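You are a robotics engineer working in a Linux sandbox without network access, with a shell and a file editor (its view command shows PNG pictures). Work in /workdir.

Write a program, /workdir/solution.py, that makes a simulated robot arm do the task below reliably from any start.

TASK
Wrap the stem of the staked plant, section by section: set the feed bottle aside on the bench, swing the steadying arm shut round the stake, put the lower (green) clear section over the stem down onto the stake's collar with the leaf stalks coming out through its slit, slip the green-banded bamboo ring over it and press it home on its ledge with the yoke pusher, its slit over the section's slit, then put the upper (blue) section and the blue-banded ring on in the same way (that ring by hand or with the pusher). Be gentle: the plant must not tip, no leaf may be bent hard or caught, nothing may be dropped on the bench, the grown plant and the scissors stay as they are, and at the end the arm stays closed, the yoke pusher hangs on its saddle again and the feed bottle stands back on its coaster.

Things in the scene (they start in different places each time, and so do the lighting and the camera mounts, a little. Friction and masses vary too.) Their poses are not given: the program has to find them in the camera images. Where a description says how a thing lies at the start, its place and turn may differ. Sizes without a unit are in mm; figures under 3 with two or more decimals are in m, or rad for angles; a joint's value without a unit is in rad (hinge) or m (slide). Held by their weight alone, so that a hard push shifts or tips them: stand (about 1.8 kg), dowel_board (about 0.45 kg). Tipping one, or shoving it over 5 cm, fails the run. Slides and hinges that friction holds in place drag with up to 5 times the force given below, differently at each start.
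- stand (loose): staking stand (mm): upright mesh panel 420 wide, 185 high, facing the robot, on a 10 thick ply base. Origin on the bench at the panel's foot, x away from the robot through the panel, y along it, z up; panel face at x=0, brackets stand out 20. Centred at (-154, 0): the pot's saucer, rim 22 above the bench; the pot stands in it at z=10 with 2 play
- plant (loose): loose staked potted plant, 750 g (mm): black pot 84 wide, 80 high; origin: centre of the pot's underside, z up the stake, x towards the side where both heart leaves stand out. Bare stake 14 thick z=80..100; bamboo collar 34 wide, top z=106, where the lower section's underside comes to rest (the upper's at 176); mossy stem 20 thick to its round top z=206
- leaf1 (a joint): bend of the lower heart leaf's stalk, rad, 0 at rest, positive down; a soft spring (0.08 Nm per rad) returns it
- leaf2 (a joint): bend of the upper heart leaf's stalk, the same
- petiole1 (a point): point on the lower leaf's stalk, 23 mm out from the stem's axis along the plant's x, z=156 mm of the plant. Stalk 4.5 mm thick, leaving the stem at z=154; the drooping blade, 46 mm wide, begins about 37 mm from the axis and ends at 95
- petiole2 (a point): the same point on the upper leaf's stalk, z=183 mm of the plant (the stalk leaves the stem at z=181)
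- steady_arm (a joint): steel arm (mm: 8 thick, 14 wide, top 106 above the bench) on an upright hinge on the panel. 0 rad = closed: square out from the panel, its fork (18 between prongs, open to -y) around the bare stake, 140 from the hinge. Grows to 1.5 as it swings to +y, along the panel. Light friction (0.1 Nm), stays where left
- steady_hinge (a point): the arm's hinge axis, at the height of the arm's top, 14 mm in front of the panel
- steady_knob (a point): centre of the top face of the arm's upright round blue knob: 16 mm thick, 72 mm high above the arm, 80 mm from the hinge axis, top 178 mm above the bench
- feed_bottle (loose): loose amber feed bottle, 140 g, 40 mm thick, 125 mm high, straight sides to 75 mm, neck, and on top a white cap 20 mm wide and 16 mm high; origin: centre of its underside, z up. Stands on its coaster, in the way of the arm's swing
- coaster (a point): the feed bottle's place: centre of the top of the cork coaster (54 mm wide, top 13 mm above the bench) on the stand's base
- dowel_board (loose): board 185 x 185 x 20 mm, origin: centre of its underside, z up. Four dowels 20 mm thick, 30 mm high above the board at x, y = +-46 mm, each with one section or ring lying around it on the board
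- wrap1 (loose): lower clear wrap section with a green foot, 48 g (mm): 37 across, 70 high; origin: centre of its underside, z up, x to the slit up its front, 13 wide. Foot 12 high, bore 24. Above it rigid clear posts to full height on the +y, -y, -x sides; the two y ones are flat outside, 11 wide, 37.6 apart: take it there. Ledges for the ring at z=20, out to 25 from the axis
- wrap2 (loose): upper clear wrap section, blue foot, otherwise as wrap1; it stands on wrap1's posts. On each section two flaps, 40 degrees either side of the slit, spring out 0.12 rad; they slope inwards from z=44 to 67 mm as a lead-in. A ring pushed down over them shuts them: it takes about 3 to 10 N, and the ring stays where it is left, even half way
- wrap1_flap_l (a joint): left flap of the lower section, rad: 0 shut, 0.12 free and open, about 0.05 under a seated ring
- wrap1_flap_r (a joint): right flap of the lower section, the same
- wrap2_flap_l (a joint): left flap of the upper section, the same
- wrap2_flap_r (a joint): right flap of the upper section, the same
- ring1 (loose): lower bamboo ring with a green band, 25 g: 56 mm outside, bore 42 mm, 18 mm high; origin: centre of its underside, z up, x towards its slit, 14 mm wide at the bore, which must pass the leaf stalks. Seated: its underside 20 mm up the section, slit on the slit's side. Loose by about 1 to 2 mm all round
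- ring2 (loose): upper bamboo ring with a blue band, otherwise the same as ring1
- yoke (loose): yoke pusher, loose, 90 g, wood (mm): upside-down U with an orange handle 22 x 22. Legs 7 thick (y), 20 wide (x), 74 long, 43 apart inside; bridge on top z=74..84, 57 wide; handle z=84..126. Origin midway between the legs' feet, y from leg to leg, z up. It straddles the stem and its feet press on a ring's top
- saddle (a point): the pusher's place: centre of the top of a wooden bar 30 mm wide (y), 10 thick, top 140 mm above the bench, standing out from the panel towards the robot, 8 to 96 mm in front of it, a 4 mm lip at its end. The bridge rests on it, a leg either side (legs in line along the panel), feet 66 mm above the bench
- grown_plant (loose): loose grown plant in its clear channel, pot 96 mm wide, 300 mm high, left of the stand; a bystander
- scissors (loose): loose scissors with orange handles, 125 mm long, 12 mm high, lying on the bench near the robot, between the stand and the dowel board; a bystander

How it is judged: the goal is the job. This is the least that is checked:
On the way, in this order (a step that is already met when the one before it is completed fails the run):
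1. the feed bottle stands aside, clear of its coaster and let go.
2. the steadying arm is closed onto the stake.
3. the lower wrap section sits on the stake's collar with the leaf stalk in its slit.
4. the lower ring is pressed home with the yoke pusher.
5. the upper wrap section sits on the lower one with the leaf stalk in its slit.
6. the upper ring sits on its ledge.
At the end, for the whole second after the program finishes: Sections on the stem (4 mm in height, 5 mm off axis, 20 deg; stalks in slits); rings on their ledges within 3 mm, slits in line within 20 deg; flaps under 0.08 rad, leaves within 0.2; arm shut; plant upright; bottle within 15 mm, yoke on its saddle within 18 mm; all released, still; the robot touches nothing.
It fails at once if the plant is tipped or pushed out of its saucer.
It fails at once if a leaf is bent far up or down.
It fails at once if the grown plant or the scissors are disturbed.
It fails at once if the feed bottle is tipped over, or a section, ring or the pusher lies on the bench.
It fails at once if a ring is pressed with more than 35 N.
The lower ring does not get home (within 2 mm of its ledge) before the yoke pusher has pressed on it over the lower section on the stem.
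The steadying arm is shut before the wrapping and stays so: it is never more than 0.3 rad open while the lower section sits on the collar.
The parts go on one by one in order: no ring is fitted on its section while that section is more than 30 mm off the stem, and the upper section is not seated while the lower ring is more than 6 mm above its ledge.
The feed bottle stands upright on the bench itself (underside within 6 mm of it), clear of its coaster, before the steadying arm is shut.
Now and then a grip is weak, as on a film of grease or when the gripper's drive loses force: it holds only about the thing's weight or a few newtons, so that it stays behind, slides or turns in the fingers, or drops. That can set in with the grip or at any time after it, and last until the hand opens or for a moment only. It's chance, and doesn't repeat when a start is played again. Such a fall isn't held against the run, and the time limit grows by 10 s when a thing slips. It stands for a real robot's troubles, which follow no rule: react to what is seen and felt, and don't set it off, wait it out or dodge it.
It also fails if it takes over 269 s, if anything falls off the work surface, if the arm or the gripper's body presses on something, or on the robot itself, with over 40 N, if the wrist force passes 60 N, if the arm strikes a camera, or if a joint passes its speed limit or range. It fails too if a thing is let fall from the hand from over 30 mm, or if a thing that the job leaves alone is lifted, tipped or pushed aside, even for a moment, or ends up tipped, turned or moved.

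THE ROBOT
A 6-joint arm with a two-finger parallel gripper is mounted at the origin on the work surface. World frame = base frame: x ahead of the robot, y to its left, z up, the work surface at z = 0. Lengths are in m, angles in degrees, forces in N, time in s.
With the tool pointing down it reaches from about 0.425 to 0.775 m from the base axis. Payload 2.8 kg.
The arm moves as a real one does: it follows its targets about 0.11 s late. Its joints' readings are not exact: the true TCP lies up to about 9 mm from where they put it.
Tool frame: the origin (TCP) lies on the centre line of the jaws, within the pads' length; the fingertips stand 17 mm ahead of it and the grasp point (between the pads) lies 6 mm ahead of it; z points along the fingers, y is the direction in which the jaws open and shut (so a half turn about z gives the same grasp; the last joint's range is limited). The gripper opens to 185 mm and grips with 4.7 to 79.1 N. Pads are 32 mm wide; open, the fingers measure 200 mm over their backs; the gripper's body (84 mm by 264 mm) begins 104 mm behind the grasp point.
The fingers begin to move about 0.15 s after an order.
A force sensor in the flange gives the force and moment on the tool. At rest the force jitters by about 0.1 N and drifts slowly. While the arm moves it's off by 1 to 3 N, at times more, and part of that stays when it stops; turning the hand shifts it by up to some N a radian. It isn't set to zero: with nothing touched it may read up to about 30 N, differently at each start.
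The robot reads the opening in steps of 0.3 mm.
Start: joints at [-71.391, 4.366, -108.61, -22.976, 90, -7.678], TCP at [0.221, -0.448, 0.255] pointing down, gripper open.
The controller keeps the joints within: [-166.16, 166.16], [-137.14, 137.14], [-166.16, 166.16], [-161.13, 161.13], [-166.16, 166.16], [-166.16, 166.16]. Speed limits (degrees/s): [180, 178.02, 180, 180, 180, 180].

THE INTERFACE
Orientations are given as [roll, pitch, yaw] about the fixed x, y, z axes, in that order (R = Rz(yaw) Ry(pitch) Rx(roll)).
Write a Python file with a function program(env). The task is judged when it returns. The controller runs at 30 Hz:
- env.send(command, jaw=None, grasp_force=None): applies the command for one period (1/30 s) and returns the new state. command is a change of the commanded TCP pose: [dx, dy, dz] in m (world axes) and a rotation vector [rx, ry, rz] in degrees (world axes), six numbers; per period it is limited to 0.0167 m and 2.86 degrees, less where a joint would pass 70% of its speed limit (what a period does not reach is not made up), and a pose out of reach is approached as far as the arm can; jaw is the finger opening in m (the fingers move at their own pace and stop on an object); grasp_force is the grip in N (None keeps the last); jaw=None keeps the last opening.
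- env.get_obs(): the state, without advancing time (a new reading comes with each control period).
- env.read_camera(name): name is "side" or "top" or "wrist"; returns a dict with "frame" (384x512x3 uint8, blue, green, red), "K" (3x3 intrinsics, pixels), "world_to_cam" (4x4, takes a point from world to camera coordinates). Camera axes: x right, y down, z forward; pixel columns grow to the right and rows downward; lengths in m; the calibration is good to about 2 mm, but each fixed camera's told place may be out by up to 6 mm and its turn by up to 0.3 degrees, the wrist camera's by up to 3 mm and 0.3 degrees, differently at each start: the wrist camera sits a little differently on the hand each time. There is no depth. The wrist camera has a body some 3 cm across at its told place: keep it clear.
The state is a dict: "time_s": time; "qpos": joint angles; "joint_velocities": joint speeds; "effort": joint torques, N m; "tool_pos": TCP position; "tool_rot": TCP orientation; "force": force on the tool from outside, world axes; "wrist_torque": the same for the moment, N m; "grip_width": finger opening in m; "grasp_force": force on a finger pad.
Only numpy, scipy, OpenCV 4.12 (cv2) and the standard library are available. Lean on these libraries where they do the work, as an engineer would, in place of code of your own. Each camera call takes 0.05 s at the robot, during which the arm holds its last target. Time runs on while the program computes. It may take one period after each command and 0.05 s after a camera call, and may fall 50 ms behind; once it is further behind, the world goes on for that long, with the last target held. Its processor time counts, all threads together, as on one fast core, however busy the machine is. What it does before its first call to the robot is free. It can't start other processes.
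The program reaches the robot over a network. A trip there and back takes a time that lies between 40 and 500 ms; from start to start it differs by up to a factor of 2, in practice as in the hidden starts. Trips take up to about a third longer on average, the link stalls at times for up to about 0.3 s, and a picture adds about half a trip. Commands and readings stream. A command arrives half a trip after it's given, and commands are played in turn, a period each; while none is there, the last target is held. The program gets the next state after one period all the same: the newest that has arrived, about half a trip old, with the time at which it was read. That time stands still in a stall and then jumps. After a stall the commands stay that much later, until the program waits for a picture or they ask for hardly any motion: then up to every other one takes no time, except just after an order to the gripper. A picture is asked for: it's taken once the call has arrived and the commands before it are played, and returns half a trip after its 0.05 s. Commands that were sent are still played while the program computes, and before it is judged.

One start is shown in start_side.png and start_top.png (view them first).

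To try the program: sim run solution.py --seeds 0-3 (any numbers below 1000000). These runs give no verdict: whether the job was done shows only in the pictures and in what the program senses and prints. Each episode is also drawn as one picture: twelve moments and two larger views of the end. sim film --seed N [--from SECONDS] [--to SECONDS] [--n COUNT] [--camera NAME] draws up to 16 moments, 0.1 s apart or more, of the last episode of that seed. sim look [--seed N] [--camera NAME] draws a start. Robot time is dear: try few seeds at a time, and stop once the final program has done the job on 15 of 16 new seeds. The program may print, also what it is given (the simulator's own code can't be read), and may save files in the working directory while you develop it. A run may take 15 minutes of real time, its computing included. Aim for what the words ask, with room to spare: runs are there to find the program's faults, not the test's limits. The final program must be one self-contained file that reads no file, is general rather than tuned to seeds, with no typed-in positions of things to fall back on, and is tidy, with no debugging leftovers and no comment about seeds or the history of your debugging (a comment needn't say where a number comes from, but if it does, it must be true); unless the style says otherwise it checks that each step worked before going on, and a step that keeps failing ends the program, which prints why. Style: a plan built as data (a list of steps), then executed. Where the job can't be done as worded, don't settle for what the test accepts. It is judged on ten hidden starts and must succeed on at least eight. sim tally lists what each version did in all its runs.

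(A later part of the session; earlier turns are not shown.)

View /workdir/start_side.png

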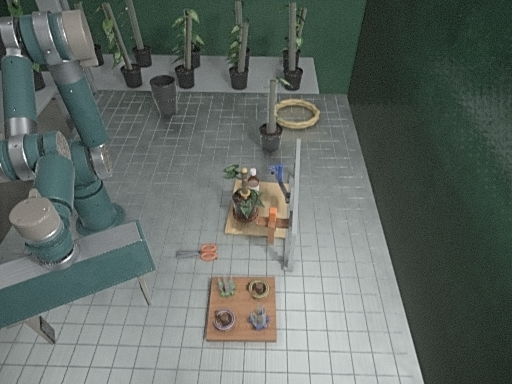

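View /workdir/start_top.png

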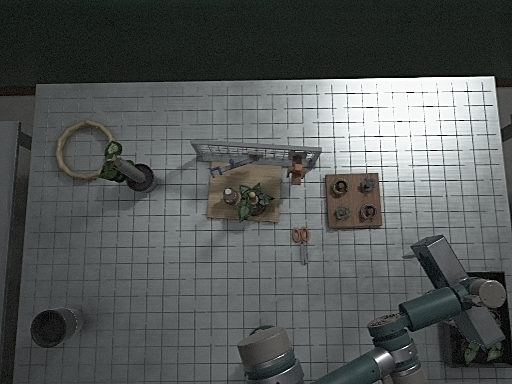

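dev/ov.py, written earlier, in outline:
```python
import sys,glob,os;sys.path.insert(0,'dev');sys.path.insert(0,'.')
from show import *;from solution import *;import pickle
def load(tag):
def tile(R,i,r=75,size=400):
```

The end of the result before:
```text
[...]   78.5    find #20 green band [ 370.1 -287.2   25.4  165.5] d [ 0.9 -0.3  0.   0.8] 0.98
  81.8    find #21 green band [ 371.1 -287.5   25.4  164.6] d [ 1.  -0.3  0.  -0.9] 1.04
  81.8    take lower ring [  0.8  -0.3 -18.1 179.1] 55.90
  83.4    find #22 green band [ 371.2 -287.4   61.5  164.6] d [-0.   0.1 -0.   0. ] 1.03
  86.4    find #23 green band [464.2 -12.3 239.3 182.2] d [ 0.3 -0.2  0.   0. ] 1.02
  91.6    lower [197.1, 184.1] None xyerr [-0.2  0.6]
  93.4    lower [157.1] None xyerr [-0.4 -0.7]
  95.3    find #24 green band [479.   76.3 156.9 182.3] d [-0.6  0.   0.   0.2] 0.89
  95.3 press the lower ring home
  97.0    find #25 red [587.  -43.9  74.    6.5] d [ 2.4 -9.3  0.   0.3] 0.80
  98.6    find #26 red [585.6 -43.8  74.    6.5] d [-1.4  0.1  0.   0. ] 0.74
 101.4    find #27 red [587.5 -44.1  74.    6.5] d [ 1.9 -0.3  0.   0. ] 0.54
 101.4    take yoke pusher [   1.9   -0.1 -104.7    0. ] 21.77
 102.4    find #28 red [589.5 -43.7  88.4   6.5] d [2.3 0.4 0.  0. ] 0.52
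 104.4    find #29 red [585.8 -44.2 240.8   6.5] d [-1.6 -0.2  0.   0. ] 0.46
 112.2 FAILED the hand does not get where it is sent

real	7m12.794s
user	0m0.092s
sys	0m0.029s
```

```bash
cd /workdir; python3 dev/ov.py last 14 31; python3 dev/ov.py last t 39 45 6;echo;  python3 dev/ov.py last t 52 59.5 8; echo; python3 dev/ov.py last t 65 73.5 5; echo;python3 dev/ov.py last t 91 94.5 5; echo; python3 dev/ov.py last t 105 112 7
```

View /workdir/dev/m.png

View /workdir/pics/film_6_1.png

```text
39.18 z181.0 e [ 8.  10.8 -1.9] tr [-0.2  0.4 -0.9] F [0. 0. 0.] M [0. 0. 0.] w20.1 g2.8
39.39 z181.0 e [11.3 16.9 -2. ] tr [-0.2  0.4 -0.9] F [-0.1  0.3  0.1] M [ 0.3 -1.  -0.2] w20.1 g2.8
39.59 z181.0 e [ 9.7 18.9 -2. ] tr [-0.2  0.4 -0.9] F [ 0.9  1.9 -0.6] M [ 1.4 -0.1 -0. ] w20.1 g2.8
39.79 z180.9 e [ 7.3 20.  -2.1] tr [-0.2  0.4 -0.9] F [ 1.   2.8 -1. ] M [2.2 0.5 0. ] w20.1 g2.8
39.98 z180.9 e [ 4.9 20.4 -2.1] tr [-0.2  0.4 -0.9] F [ 0.3  3.1 -1.7] M [ 2.8  0.8 -0.2] w20.1 g2.8
40.17 z180.8 e [ 2.6 19.9 -2.1] tr [-0.2  0.4 -0.9] F [ 0.   4.8 -1. ] M [3.5 1.3 0.1] w20.1 g2.7
40.37 z180.8 e [ 0.5 17.7 -2.2] tr [-0.2  0.4 -0.9] F [-0.   5.3 -0.9] M [4.7 2.6 0. ] w20.1 g2.7
40.59 z180.7 e [-1.  13.6 -2.2] tr [-0.2  0.4 -0.9] F [-1.2  6.9 -0.7] M [5.8 4.9 0.3] w20.1 g2.7
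40.77 z180.7 e [-1.6 10.8 -2.2] tr [-0.2  0.4 -0.9] F [-2.1  8.5  0.2] M [6.4 7.5 0.4] w20.1 g2.8
40.99 z180.7 e [-1.6  6.1 -2.3] tr [-0.2  0.4 -0.9] F [-3.5  8.3  1.7] M [ 6.8 10.6  0.4] w20.1 g2.8
41.18 z180.7 e [-1.3  3.  -2.3] tr [-0.2  0.4 -0.9] F [-4.2  8.4  2.1] M [ 6.7 12.7  0.4] w20.1 g2.9
41.39 z180.7 e [-1.2  1.6 -2.3] tr [-0.2  0.4 -0.9] F [-5.5  8.7  2.5] M [ 6.6 13.5  0.5] w20.1 g2.9
41.59 z180.7 e [-1.2  1.5 -2.3] tr [ 0.1  0.  -0.3] F [-5.4  8.7  2.5] M [ 6.8 13.2  0.4] w20.1 g2.9
41.78 z180.7 e [-1.2  1.5 -2.3] tr [ 0.5 -0.5  0.5] F [-5.9  8.7  3.4] M [ 6.8 14.   0.4] w20.1 g2.9
41.99 z180.8 e [-1.1  0.8 -2.2] tr [ 0.9 -0.9  1.3] F [-7.1  9.2 -1.1] M [ 6.7 18.2  0.7] w20.1 g3.0
42.19 z180.8 e [-1.3  0.2 -2.2] tr [ 1.4 -1.2  2.1] F [-1.5  8.2 -1.1] M [6.1 5.1 0.2] w20.1 g2.6
42.39 z180.9 e [-1.5 -0.1 -2. ] tr [ 1.9 -1.2  2.9] F [-2.2  8.6 -2. ] M [6.3 6.4 0.4] w20.1 g2.6
42.58 z181.1 e [-1.6 -0.2 -1.9] tr [ 2.5 -1.1  3.6] F [-3.7  8.4 -2.8] M [ 6.  10.6  0.5] w20.1 g2.7
42.79 z181.4 e [-1.5 -0.2 -1.6] tr [ 3.  -1.   4.2] F [-6.2  7.9 -4.1] M [ 5.5 15.4  0.4] w20.1 g2.8
42.99 z181.9 e [-1.1 -0.2 -1. ] tr [ 3.5 -1.   4.7] F [-7.5  8.2 -3.4] M [ 6.2 17.8  0.7] w20.1 g3.0
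43.18 z182.6 e [-0.6 -0.1 -0.4] tr [ 3.8 -0.9  4.9] F [-6.9  8.9 -3.3] M [ 6.3 18.   0.7] w20.1 g3.0
43.38 z183.1 e [-0.1 -0.1  0.2] tr [ 3.8 -0.9  4.9] F [-7.4  7.9 -2.7] M [ 5.3 18.3  0.6] w20.1 g2.8
43.58 z185.9 e [ 2.3 -1.1  2.9] tr [ 3.8 -0.9  4.9] F [-4.1  2.7  2.3] M [-7.  11.3  0.5] w32.8 g0.0
43.79 z188.0 e [ 3.7 -1.5  5.1] tr [ 3.8 -0.9  4.9] F [-3.4  2.3  2.3] M [-6.9 11.1  0.4] w34.1 g0.0
43.98 z188.5 e [ 3.8 -1.5 -7.7] tr [ 3.8 -0.9  4.9] F [-3.9  2.5  2.6] M [-6.9 11.2  0.3] w34.1 g0.0
44.18 z197.7 e [  3.2  -1.5 -14.8] tr [ 3.8 -0.9  4.9] F [-4.1  2.8  2.4] M [-6.9 11.3  0.4] w34.1 g0.0
44.39 z218.3 e [ 4.9 -1.5 -4.2] tr [ 3.8 -0.9  4.9] F [-4.4  2.4  4. ] M [-6.9 11.1  0.5] w34.1 g0.0
44.58 z223.3 e [  2.4  -1.5 -28.2] tr [ 3.8 -0.9  4.9] F [-4.2  2.4  0.9] M [-6.8 11.6  0.3] w42.9 g0.0
44.79 z253.4 e [ 9.5 -1.1 -4.2] tr [ 3.8 -0.9  4.9] F [-3.2  2.3  3.9] M [-7.  11.1  0.4] w80.6 g0.0
44.99 z265.2 e [39.   1.3  4.3] tr [ 3.8 -0.9  4.9] F [-2.4  2.   3.2] M [-6.8  9.6  0.4] w108.5 g0.0

52.02 z134.0 e [ 3.9 -1.3  5.6] tr [ 3.8 -0.9  4.9] F [0. 0. 0.] M [0. 0. 0.] w77.7 g0.0
52.48 z134.0 e [ 3.9 -1.3  5.6] tr [ 3.8 -0.9  4.9] F [ 0.3  0.2 -0.2] M [-0.2  0.1 -0. ] w77.7 g0.0
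52.62 z134.0 e [ 3.3 -0.6 13.6] tr [ 3.1 -0.8  4.9] F [0.2 0.  0. ] M [-0.   0.   0.1] w77.7 g0.0
53.02 z133.9 e [ 4.1 -1.6 29.5] tr [ 1.8 -0.5  4.9] F [0.3 0.2 0.6] M [ 0.2  0.3 -0.2] w55.6 g0.0
53.28 z117.2 e [ 3.1 -0.8 24.8] tr [0.  0.3 4.9] F [ 0.5 -0.1  0.5] M [ 0.2  0.1 -0.2] w55.6 g0.0
53.52 z102.4 e [ 1.2 -0.4 15.4] tr [-0.2  0.5  4.9] F [ 0.4 -0.  -0.4] M [-0.1 -0.2 -0. ] w55.6 g0.0
53.78 z95.9 e [ 0.1 -0.2 10.2] tr [-0.2  0.5  4.9] F [ 0.3 -0.6  0.5] M [ 0.1 -0.1 -0.2] w55.6 g0.0
54.08 z91.7 e [-0.1  0.1  6.6] tr [-0.2  0.5  4.9] F [ 0.3 -0.1 -0.1] M [ 0.1  0.  -0.1] w55.6 g0.0
54.33 z91.3 e [-0.   0.   6.9] tr [-0.2  0.5  4.9] F [ 0.6 -0.2  0.2] M [ 0.1 -0.   0.1] w55.6 g0.0
54.61 z90.5 e [-0.1  0.   6.7] tr [-0.2  0.5  4.9] F [-0.  -0.7 -0.1] M [-0.3  0.  -0.1] w55.6 g0.0
54.87 z89.8 e [-0.2 -0.   6.7] tr [-0.1  0.5  4.9] F [ 0.6 -0.8 -0.1] M [0. 0. 0.] w55.6 g0.0
55.14 z89.1 e [-0.1 -0.1  6.7] tr [-0.1  0.5  4.9] F [ 0.7  0.4 -0. ] M [0.  0.1 0. ] w55.6 g0.0
55.40 z88.5 e [-0.1 -0.1  6.7] tr [-0.   0.6  4.9] F [ 0.6 -0.  -0.1] M [ 0.1  0.1 -0.1] w55.6 g0.0
55.68 z87.8 e [-0.1 -0.1  6.7] tr [0.  0.6 4.9] F [ 0.6  0.2 -0.3] M [ 0.   0.1 -0.1] w55.6 g0.0
55.95 z87.1 e [-0.1 -0.1  6.7] tr [0.1 0.6 4.9] F [ 0.6 -0.   0.1] M [ 0.  -0.  -0.1] w55.6 g0.0
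56.21 z86.5 e [-0.1 -0.1  6.5] tr [0.1 0.7 4.9] F [0.4 0.3 0.5] M [0.  0.  0.1] w55.6 g0.0
56.48 z85.8 e [-0.1 -0.1  5.8] tr [0.1 0.7 4.9] F [ 0.5 -0.4  0.4] M [ 0.2  0.  -0.1] w55.6 g0.0
56.75 z85.7 e [-0.1 -0.1  5.7] tr [0.1 0.7 4.9] F [ 1.  -0.2  0.1] M [-0.   0.1 -0.1] w55.6 g0.0
57.01 z85.7 e [-0.1 -0.1  5.7] tr [0.1 0.7 4.9] F [ 0.5 -0.2  0.1] M [ 0.  -0.1 -0.1] w55.6 g0.0
57.28 z85.7 e [0.2 0.2 5.7] tr [0.1 0.7 4.9] F [ 0.7  0.1 -0.4] M [ 0.  -0.1 -0.1] w55.6 g0.0
57.54 z85.7 e [0.2 0.2 5.7] tr [0.1 0.7 4.9] F [0.7 0.1 0. ] M [-0.  -0.1  0. ] w55.6 g0.0
57.80 z85.7 e [0.2 0.2 5.7] tr [0.1 0.7 4.9] F [0.7 0.3 0.1] M [ 0.   0.1 -0. ] w55.6 g0.0
58.08 z85.8 e [0.3 0.2 5.8] tr [0.  0.6 2.9] F [ 0.8 -0.2  0.4] M [ 0.2 -0.1 -0.1] w55.6 g0.0
58.34 z83.1 e [0.2 0.3 3.1] tr [-0.1  0.5  0.6] F [0.5 0.3 0. ] M [-0.  -0.   0.1] w55.6 g0.0
58.62 z81.1 e [0.2 0.3 1.1] tr [-0.2  0.4 -0.4] F [ 0.5 -0.3 -0.1] M [-0.  0. -0.] w55.6 g0.0
58.88 z80.4 e [0.2 0.2 0.3] tr [-0.2  0.3 -0.5] F [ 0.9 -0.4 -0.1] M [-0.  -0.  -0.1] w55.6 g0.0
59.15 z80.3 e [0.2 0.2 0.3] tr [-0.2  0.3 -0.5] F [ 0.6 -0.2  0.1] M [-0.1  0.5 -0. ] w37.4 g25.0
59.42 z80.3 e [0.2 0.2 0.3] tr [-0.2  0.3 -0.5] F [ 0.5 -0.2 -0.3] M [-0.1  0.5 -0.1] w37.4 g25.0

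65.03 z295.1 e [-2.  -9.6  0.2] tr [-0.2  0.3 -0.5] F [0. 0. 0.] M [0. 0. 0.] w37.4 g25.0
65.19 z295.2 e [ -6.5 -35.3   0.3] tr [-0.2  0.3 -0.5] F [ 0.  -2.4 -0.4] M [-1.3  0.3 -0. ] w37.4 g25.0
65.36 z295.3 e [ -7.6 -42.5   0.4] tr [-0.2  0.3 -0.5] F [ 0.8 -1.5 -0.2] M [-0.3  0.2 -0. ] w37.4 g25.0
65.53 z295.2 e [ -4.1 -22.1   0.3] tr [-0.2  0.3 -0.5] F [ 0.   1.1 -1.4] M [ 0.9 -0.2  0. ] w37.4 g25.0
65.68 z294.9 e [-0.6 -1.9  7.5] tr [-0.2  0.3 -0.5] F [ 0.7  2.1 -0.2] M [ 1.7 -0.1 -0.1] w37.4 g25.0
65.86 z293.8 e [2.5 0.2 6.8] tr [-0.2  0.3 -0.5] F [-0.  -0.2  0.8] M [ 0.1 -0.5 -0.2] w37.4 g25.0
66.03 z287.9 e [0.3 0.2 1. ] tr [-0.2  0.3 -0.5] F [ 0.6 -0.4 -0.6] M [0.  0.1 0. ] w37.4 g25.0
66.19 z287.9 e [0.3 0.2 0.9] tr [-0.3  0.3 -0.8] F [ 0.3 -0.2  0. ] M [ 0.1  0.  -0. ] w37.4 g25.0
66.35 z287.3 e [-0.   0.2  0.8] tr [-0.4  0.2 -0.9] F [0.5 0.1 0. ] M [ 0.1  0.1 -0.1] w37.4 g25.0
66.53 z286.8 e [-0.1  0.2  2.7] tr [-0.4  0.2 -0.9] F [ 0.2 -0.4 -0.3] M [ 0.  -0.2 -0.1] w37.4 g25.0
66.69 z284.9 e [-0.2  0.2  3.1] tr [-0.3  0.1 -0.9] F [ 0.2 -0.1 -0.3] M [ 0.1  0.1 -0.1] w37.4 g25.0
66.86 z282.3 e [-0.3  0.2  2.8] tr [-0.3  0.1 -0.9] F [ 0.   0.  -0.4] M [ 0.2  0.  -0.1] w37.4 g25.0
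67.03 z280.0 e [-0.2  0.1  2.8] tr [-0.2  0.  -0.9] F [-0.1  0.1  0.1] M [ 0.1  0.1 -0. ] w37.4 g25.0
67.19 z277.6 e [-0.1 -0.3  2.8] tr [-0.1  0.  -0.9] F [ 0.7  0.3 -0.2] M [ 0.2 -0.  -0.1] w37.4 g25.0
67.36 z275.3 e [-0.  -0.4  2.8] tr [-0.1  0.1 -0.9] F [ 0.2 -0.3 -0.4] M [ 0.1  0.1 -0. ] w37.4 g25.0
67.53 z273.0 e [ 0.  -0.4  2.8] tr [-0.1  0.2 -0.9] F [ 0.6  0.3 -0.2] M [ 0.2 -0.1 -0. ] w37.4 g25.0
67.68 z270.7 e [ 0.  -0.4  2.9] tr [-0.1  0.3 -0.9] F [ 0.   0.3 -0.6] M [-0.  -0.1  0.1] w37.4 g25.0
67.86 z268.3 e [ 0.  -0.4  4.2] tr [-0.2  0.5 -0.9] F [ 0.3 -0.3  0.4] M [ 0.1 -0.   0. ] w37.4 g25.0
68.03 z265.4 e [ 0.2 -0.4  6. ] tr [-0.2  0.6 -0.9] F [ 0.4 -0.  -0.4] M [ 0.2 -0.1 -0.1] w37.4 g25.0
68.19 z260.4 e [-0.  -0.4  5.7] tr [-0.2  0.7 -0.9] F [ 0.7  0.4 -0.2] M [0.1 0.  0.1] w37.4 g25.0
68.36 z255.8 e [ 0.  -0.4  5.7] tr [-0.2  0.8 -0.9] F [0.5 0.2 0.1] M [ 0.1  0.  -0.1] w37.4 g25.0
68.53 z251.2 e [ 0.  -0.4  5.8] tr [-0.2  0.9 -0.9] F [ 0.4  0.2 -0.2] M [ 0.1  0.  -0.2] w37.4 g25.0
68.69 z246.5 e [ 0.1 -0.4  5.8] tr [-0.2  1.  -0.9] F [ 0.  -0.6 -0.2] M [ 0.2  0.1 -0.2] w37.4 g25.0
68.85 z242.1 e [ 0. -0.  6.] tr [-0.2  1.1 -0.9] F [-0.3 -0.8  0.2] M [-0.  -0.  -0.1] w37.4 g25.0
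69.03 z237.2 e [-0.1  0.4  5.8] tr [-0.2  1.  -0.9] F [ 0.9  0.  -0. ] M [ 0.1 -0.2 -0.1] w37.4 g25.0
69.18 z232.8 e [-0.1  0.6  6. ] tr [-0.2  0.9 -0.9] F [ 0.1  0.2 -0.1] M [ 0.1  0.  -0.3] w37.4 g25.0
69.36 z227.9 e [-0.1  0.6  5.8] tr [-0.2  0.7 -0.9] F [-0.9 -0.9  0.3] M [0.1 0.  0.1] w37.4 g25.0
69.53 z223.2 e [-0.1  0.6  5.8] tr [-0.2  0.6 -0.9] F [ 0.   0.3 -0.4] M [-0.  -0.2  0.2] w37.4 g25.0
69.67 z219.0 e [-0.1  0.6  6.3] tr [-0.1  0.5 -0.9] F [ 0.2  0.5 -0.4] M [ 0.   0.1 -0. ] w37.4 g25.0
69.85 z214.1 e [-0.1  0.7  6. ] tr [-0.1  0.3 -0.9] F [ 0.1  0.4 -0.6] M [ 0.1 -0.  -0.1] w37.4 g25.0
70.03 z209.2 e [-0.1  0.7  5.8] tr [-0.1  0.1 -0.9] F [ 0.1  0.2 -0.5] M [-0.  0.  0.] w37.4 g25.0
70.17 z205.2 e [-0.1  0.7  6.5] tr [-0.1 -0.  -0.9] F [ 0.2 -0.2 -0.5] M [-0.  -0.  -0.1] w37.4 g25.0
70.35 z200.1 e [-0.1  0.6  6. ] tr [-0.1 -0.2 -0.9] F [-0.5 -0.4 -0.8] M [ 0.3 -0.1  0. ] w37.4 g25.0
70.53 z195.2 e [ 0.  -0.1  5.8] tr [-0.  -0.3 -0.9] F [ 0.6 -0.1  0.1] M [ 0.1 -0.2  0.1] w37.4 g25.0
70.69 z190.5 e [ 0.1 -0.5  5.8] tr [-0.1 -0.2 -0.9] F [ 0.4  0.1 -0.1] M [ 0.1  0.  -0. ] w37.4 g25.0
70.86 z185.9 e [ 0.1 -0.6  2.3] tr [-0.1 -0.1 -0.9] F [ 0.2 -0.2 -0.4] M [ 0.2 -0.2  0. ] w37.4 g25.0
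71.03 z183.5 e [-0.  -0.6  1.1] tr [-0.1  0.1 -0.9] F [ 0.6  0.2 -0.4] M [ 0.2 -0.   0.1] w37.4 g25.0
71.19 z182.7 e [ 0.2 -0.6  1.5] tr [-0.1  0.2 -0.9] F [ 0.1 -0.3 -0.4] M [ 0.  -0.1 -0.1] w37.4 g25.0
71.34 z181.6 e [ 0.2 -0.6  1.5] tr [-0.1  0.4 -0.9] F [ 0.3  0.1 -0.5] M [ 0.1  0.2 -0.1] w37.4 g25.0
71.53 z180.3 e [ 0.1 -0.6  1.4] tr [-0.2  0.5 -0.9] F [ 0.2  0.5 -0.5] M [0.1 0.1 0. ] w37.4 g25.0
71.68 z179.1 e [ 0.1 -0.6  1.4] tr [-0.2  0.7 -0.9] F [ 1.  0. -0.] M [ 0.  -0.1  0.1] w37.4 g25.0
71.86 z177.9 e [ 0.1 -0.6  1.3] tr [-0.2  0.8 -0.9] F [ 0.9 -0.1 -0.1] M [ 0.1 -0.2 -0. ] w37.4 g25.0
72.00 z176.9 e [ 0.1 -0.4  1.5] tr [-0.2  1.  -0.9] F [ 0.4  0.3 -0.5] M [ 0.1 -0.1  0.1] w37.4 g25.0
72.19 z176.1 e [0.4 0.2 1.9] tr [-0.3  1.  -0.9] F [-1.4 -0.6  5.6] M [-1.7  3.9 -0.1] w37.4 g25.0
72.36 z176.1 e [ 1.1  0.5 -1.6] tr [-0.3  1.  -0.9] F [-3.2 -1.  11.8] M [-2.   9.5 -0. ] w37.4 g25.0
72.53 z176.1 e [ 0.6  0.5 -1.5] tr [-0.3  1.  -0.9] F [ 2.  -0.9 11.3] M [-2.2 -5.7 -0.1] w37.4 g25.0
72.69 z175.6 e [-0.   0.5 -2. ] tr [-0.3  1.  -0.9] F [ 0.1 -0.3 -1.5] M [0.1 0.7 0.2] w38.7 g0.0
72.86 z174.4 e [-1.5  0.5 -3.2] tr [-0.3  1.  -0.9] F [0.4 0.4 0.3] M [ 0.1 -0.3 -0. ] w53.0 g0.0
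73.03 z175.4 e [-1.3  0.5 -2.2] tr [-0.3  1.  -0.9] F [0.7 0.  0. ] M [ 0.1 -0.  -0. ] w53.6 g0.0
73.19 z176.8 e [-0.5  0.7 -7.9] tr [-0.3  1.  -0.9] F [-0.1 -0.1  0.2] M [ 0.1 -0.1  0. ] w53.6 g0.0
73.36 z181.2 e [ -1.    0.8 -19.8] tr [-0.3  1.  -0.9] F [ 0.4  0.2 -1.4] M [0.2 0.1 0.1] w53.6 g0.0

91.00 z209.7 e [-0.1  0.6  3.4] tr [-0.2  0.8 -0. ] F [0. 0. 0.] M [0. 0. 0.] w55.9 g15.0
91.17 z207.7 e [-0.1  0.6  3.3] tr [-0.2  0.7 -0. ] F [-0.6 -0.5  0.6] M [ 0.1 -0.  -0. ] w55.9 g15.0
91.33 z205.7 e [-0.1  0.6  3.3] tr [-0.2  0.6 -0. ] F [-0.  -0.3  0.3] M [-0.3  0.1 -0. ] w55.9 g15.0
91.50 z203.7 e [-0.1  0.6  2. ] tr [-0.2  0.4 -0. ] F [-0.4 -0.4  0.4] M [-0.3  0.2 -0.1] w55.9 g15.0
91.65 z202.4 e [-0.2  0.6  2.2] tr [-0.1  0.3 -0. ] F [-0.4 -0.8  0.3] M [-0.3  0.2  0.1] w55.9 g15.0
91.83 z202.0 e [0.1 0.6 4.8] tr [-0.1  0.1 -0. ] F [-0.3 -0.4  0.8] M [-0.3  0.1  0. ] w55.9 g15.0
91.97 z199.3 e [-0.   0.6  5.1] tr [-0.1 -0.  -0. ] F [-0.1 -0.7  0.4] M [-0.3  0.5 -0.2] w55.9 g15.0
92.17 z195.7 e [-0.1  0.5  4.5] tr [-0.1 -0.2 -0. ] F [-0.4 -0.6  0.2] M [-0.   0.4  0. ] w55.9 g15.0
92.27 z194.0 e [-0.   0.2  5.8] tr [-0.1 -0.3 -0. ] F [-0.6 -0.2  1.5] M [0.9 0.7 0.1] w55.9 g15.0
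92.50 z190.8 e [ 0.2 -0.4  5.6] tr [-0.1 -0.2 -0. ] F [-0.4  0.3  1.8] M [ 2.1 -0.1  0.2] w55.9 g15.0
92.67 z188.5 e [ 0.4 -0.6  6.3] tr [-0.2 -0.1 -0. ] F [0.2 0.1 2.7] M [ 2.3 -1.4 -0.1] w55.9 g15.0
92.83 z185.5 e [ 0.5 -0.6  6.3] tr [-0.3  0.1 -0. ] F [0.9 0.1 4. ] M [ 2.6 -3.1 -0.1] w55.9 g15.0
92.98 z183.2 e [ 0.7 -0.6  7. ] tr [-0.4  0.2 -0. ] F [-1.2  0.9  8. ] M [ 2.4  2.  -0.1] w55.9 g15.0
93.17 z178.9 e [-0.2 -0.7  4.2] tr [-0.5  0.4 -0. ] F [ 1.3 -0.6  3.3] M [ 0.8 -3.1 -0.2] w55.9 g15.0
93.33 z176.3 e [-0.2 -0.7  1.9] tr [-0.4  0.5 -0. ] F [ 1.2 -0.1  3.1] M [ 0.6 -3.2 -0. ] w55.9 g15.0
93.49 z175.3 e [-0.3 -0.7  1.1] tr [-0.4  0.6 -0. ] F [ 0.1 -0.3  3.4] M [ 0.8 -1.9 -0. ] w55.9 g15.0
93.67 z174.9 e [-0.3 -0.7  0.8] tr [-0.4  0.6 -0. ] F [ 0.  -0.5  3.3] M [ 0.6 -1.1  0. ] w55.9 g15.0
93.83 z174.8 e [-0.2 -0.7  0.7] tr [-0.4  0.6 -0. ] F [ 0.  -0.4  3.6] M [ 0.8 -0.4  0.1] w55.9 g15.0
93.99 z174.4 e [-0.5 -0.7  0.3] tr [-0.4  0.6 -0. ] F [-0.6 -1.   0.3] M [-0.3 -0.1 -0.3] w68.9 g0.0
94.16 z174.4 e [-0.6 -0.2  0.3] tr [-0.4  0.6 -0. ] F [-0.1 -1.5  1. ] M [-0.  -0.1 -0.2] w71.8 g0.0
94.33 z174.4 e [-0.7  0.1 -2.2] tr [-0.4  0.6 -0. ] F [-0.4 -1.1  0.9] M [-0.2 -0.1 -0.2] w72.1 g0.0
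94.50 z174.3 e [ -0.8   0.1 -15.4] tr [-0.4  0.6 -0. ] F [ 0.7 -0.4  2. ] M [-0.  -1.3 -0.2] w72.1 g0.0

105.01 z345.6 e [ 2.3 -3.3  0.9] tr [-0.2 -0.  -0. ] F [0. 0. 0.] M [0. 0. 0.] w21.8 g35.0
105.22 z347.8 e [ 5.  -7.8  3.1] tr [-0.2 -0.  -0. ] F [ 0.4 -0.8  0.1] M [-0.7  0.2 -0.1] w21.8 g35.0
105.48 z346.9 e [ 5.4 -9.8  2.2] tr [-0.2 -0.  -0. ] F [ 0.9 -1.3 -0.6] M [-0.2  0.2 -0.1] w21.8 g35.0
105.70 z347.0 e [  7.4 -12.    2.3] tr [-0.2 -0.  -0. ] F [ 0.7 -3.   1. ] M [-0.1  0.1 -0.2] w21.8 g35.0
105.94 z347.0 e [  8.4 -13.1   2.3] tr [-0.2 -0.  -0. ] F [ 0.4 -5.1  0. ] M [-0.2 -0.1 -0.3] w21.8 g35.0
106.18 z347.1 e [  9.  -13.7   2.4] tr [-0.2 -0.  -0. ] F [-0.1 -7.   0.2] M [-0.2  0.1 -0.5] w21.8 g35.0
106.42 z347.1 e [  9.6 -14.2   2.4] tr [-0.2 -0.  -0. ] F [-2.3 -8.6  1.5] M [-0.4  0.1 -0.6] w21.8 g35.0
106.65 z347.1 e [  9.8 -14.3   2.4] tr [-0.2 -0.  -0. ] F [-3.2 -9.1  1.1] M [-0.3  0.1 -0.6] w21.8 g35.0
106.88 z347.1 e [  9.6 -14.    2.4] tr [-0.2 -0.  -0. ] F [ -6.2 -10.2   1.1] M [-0.5  0.1 -0.4] w21.8 g35.0
107.11 z347.2 e [  9.4 -13.6   2.5] tr [-0.2 -0.  -0. ] F [-7.3 -9.7  1. ] M [-0.5  0.2 -0.5] w21.8 g35.0
107.35 z347.2 e [  8.1 -12.1   2.5] tr [-0.2 -0.  -0. ] F [-10.2  -7.9   0. ] M [-0.5  0.4 -0.6] w21.8 g35.0
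107.58 z347.2 e [  6.9 -10.6   2.5] tr [-0.2 -0.  -0. ] F [-11.7  -7.5  -0.1] M [-0.4  0.3 -0.4] w21.8 g35.0
107.79 z347.2 e [ 6.1 -9.6  2.5] tr [-0.2 -0.  -0. ] F [-12.7  -7.4  -0.3] M [-0.6  0.3 -0.3] w21.8 g35.0
108.03 z347.0 e [  3.6 -17.5   2.3] tr [-0.2 -0.  -0. ] F [-12.2  -5.1   0.9] M [ 0.2  0.2 -0.3] w21.8 g35.0
108.28 z346.5 e [ -0.8 -46.7   1.8] tr [-0.2 -0.  -0. ] F [-13.3  -5.2   0. ] M [-1.7  0.4 -0.3] w21.8 g35.0
108.51 z345.7 e [ -3.7 -58.   13.9] tr [-0.2 -0.  -0. ] F [-13.7  -5.3   0.3] M [-1.7  0.7 -0.1] w21.8 g35.0
108.74 z333.8 e [ -3.4 -58.3  23.9] tr [-0.2 -0.  -0. ] F [-13.2  -5.    1.1] M [-1.2  0.5 -0.1] w21.8 g35.0
108.97 z311.9 e [ -5.2 -58.1   2. ] tr [-0.2 -0.  -0. ] F [-13.2  -4.6  -0.5] M [-1.4  0.7 -0.1] w21.8 g35.0
109.22 z311.3 e [ -4.  -58.3   1.4] tr [-0.2 -0.  -0. ] F [-12.8  -4.7   0.2] M [-1.1  0.6 -0.2] w21.8 g35.0
109.44 z310.8 e [ -3.9 -58.3   0.9] tr [-0.2 -0.  -0. ] F [-13.3  -4.8   0.2] M [-1.1  0.6 -0.1] w21.8 g35.0
109.67 z310.7 e [ -3.9 -58.3   0.8] tr [-0.2 -0.  -0. ] F [-13.   -5.    0.2] M [-1.2  0.5 -0.1] w21.8 g35.0
109.92 z310.6 e [ -3.9 -58.3   0.8] tr [-0.2 -0.  -0. ] F [-13.1  -5.3   0.3] M [-1.3  0.7 -0. ] w21.8 g35.0
110.13 z310.6 e [ -3.9 -58.3   0.8] tr [-0.2 -0.  -0. ] F [-13.   -5.2   0.3] M [-1.2  0.6 -0.1] w21.8 g35.0
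110.38 z310.6 e [ -3.9 -58.3   0.8] tr [-0.2 -0.  -0. ] F [-13.1  -5.3   0.3] M [-1.1  0.5 -0.1] w21.8 g35.0
110.62 z310.6 e [ -3.9 -58.3   0.8] tr [ 0.5 10.5 -0.1] F [-13.2  -4.9   0.4] M [-1.2  0.6 -0.1] w21.8 g35.0
110.84 z309.9 e [ -4.1 -56.6   0. ] tr [ 2.2 34.7 -0.4] F [-13.2  -4.6   0.4] M [-1.1  0.5 -0.1] w21.8 g35.0
111.08 z309.1 e [ -5.6 -53.9  -0.8] tr [ 4.2 58.  -0.1] F [-12.5  -5.2  -0.4] M [-1.7  0.5 -0. ] w21.8 g35.0
111.32 z310.8 e [ -6.1 -51.2   0.9] tr [ 6.6 80.2 -0.1] F [-12.8  -5.3  -0.6] M [-2.2  0.5  0.1] w21.8 g35.0
111.55 z310.7 e [ -6.5 -49.1   0.8] tr [  9.2 101.3  -0.5] F [-13.1  -6.7   0.1] M [-7.   0.1 -0.3] w21.8 g35.0
111.78 z309.9 e [ -7.  -46.4   0. ] tr [ 12.1 121.4  -0.7] F [-13.3  -6.5   0.3] M [-7.   0.1 -0.3] w21.8 g35.0
```

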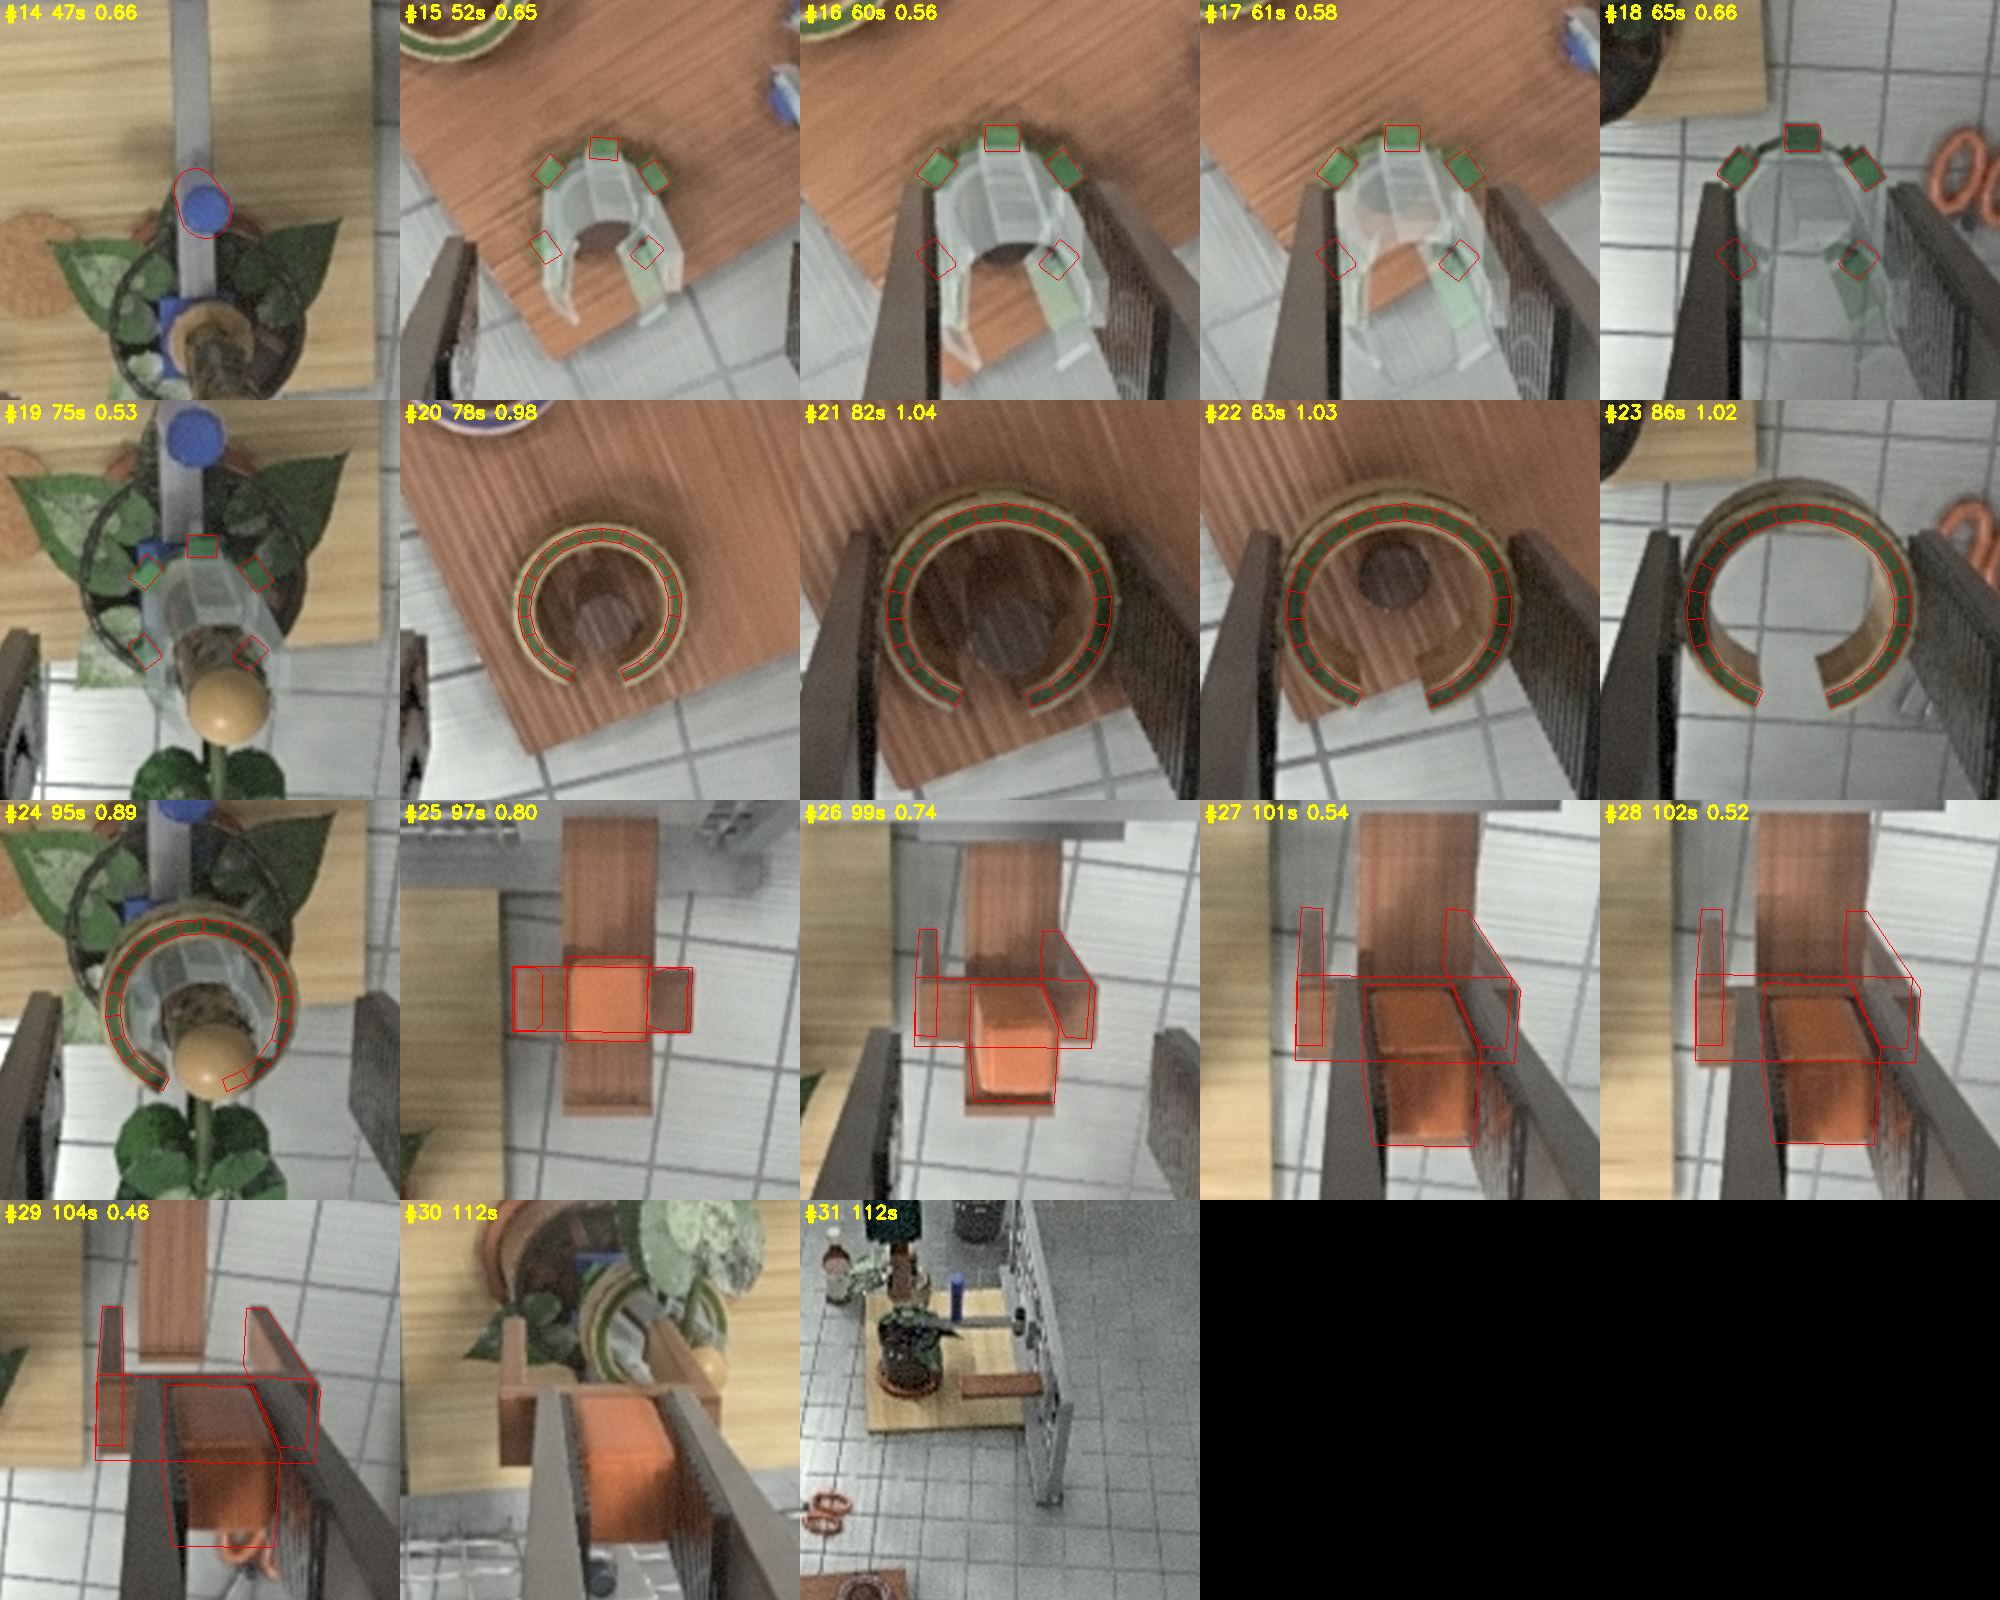

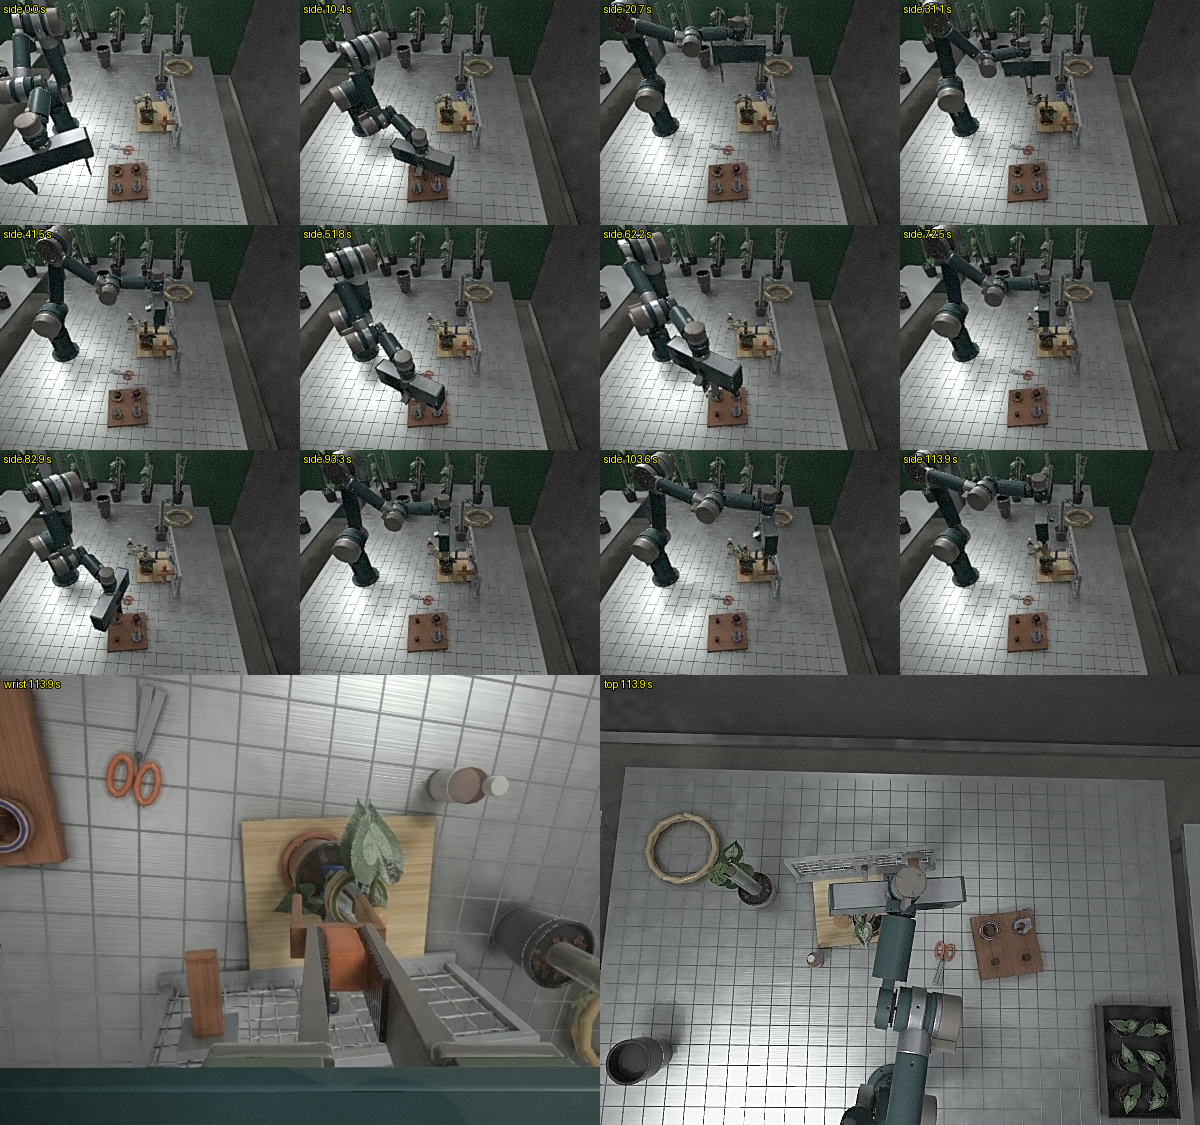

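```bash
cd /workdir; cat > dev/t7.py <<'E'
import sys;sys.path.insert(0,'dev')
from ov import *
R=load('last');S=np.array([633.2,96.4,8,6.2]);o=[]
for i in(5,6,7,8,9,13,14,19):
    c=R['shots'][i];v=View(c,c['cam'])
    if i<9:
        eye=HandEye(R['shots'][0],R['ticks'][0][0]);eye.errors=np.array([1.36, 0.32, -1.41, -0.06, 0.16, -0.74, -0.06, 1.02]);v.camera=eye.camera(c)
    try:
        P=v.trace_rim(BASE_RIM,S+(0,0,10,0))[0];g=placed(STEM_BALL,S);print(i,P,end=' ');px=v.find_ball(g,7);print(v.on_level(px,214),v.on_level(px,211))
        o.append(crop(c['frame'],px,25,8)*1.3);cv2.circle(o[-1],(200,200),int(80*v.pixels_per_mm(g)),(0,0,255))
    except StepFailed as e: print(e)
grid(o,4)
c=pickle.load(open('data/survey_41591.pkl','rb'))['shots']
for i,px in((10,(394,77)),(7,(38,82))):
  v=View(c[i],told_pose(c[i]))
  for z in(185,195): print(z,turned(v.on_level(px,z+6)-(636.5,97,6),-5.4))
E
python3 dev/t7.py
```

View /workdir/dev/m.png

```text
5 [633.1  96.4  18.    6.2] [483.1  79.7 214. ] [483.4  78.5 211. ]
6 [633.2  96.5  17.6   6.2] [482.8  79.6 214. ] [481.8  79.2 211. ]
7 [633.4  96.2  18.3   6.1] [483.   80.1 214. ] [482.7  81.1 211. ]
8 [633.1  96.6  18.    6.2] [482.9  80.4 214. ] [483.   80.3 211. ]
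9 [633.   96.4  17.7   6.2] [482.3  80.7 214. ] [482.3  80.7 211. ]
13 [  1768.    9684.6 -38125.      -9.1] the stem's top is not to be seen
14 [629.2  96.   17.9   7.1] [479.3  76.6 214. ] [478.2  76.2 211. ]
19 [630.3  95.7  17.6   7.1] [480.   76.3 214. ] [478.7  75.9 211. ]
185 [   2.7 -208.9  185. ]
195 [   2.4 -205.   195. ]
185 [  1.  209.1 185. ]
195 [ -0. 203. 195.]
```

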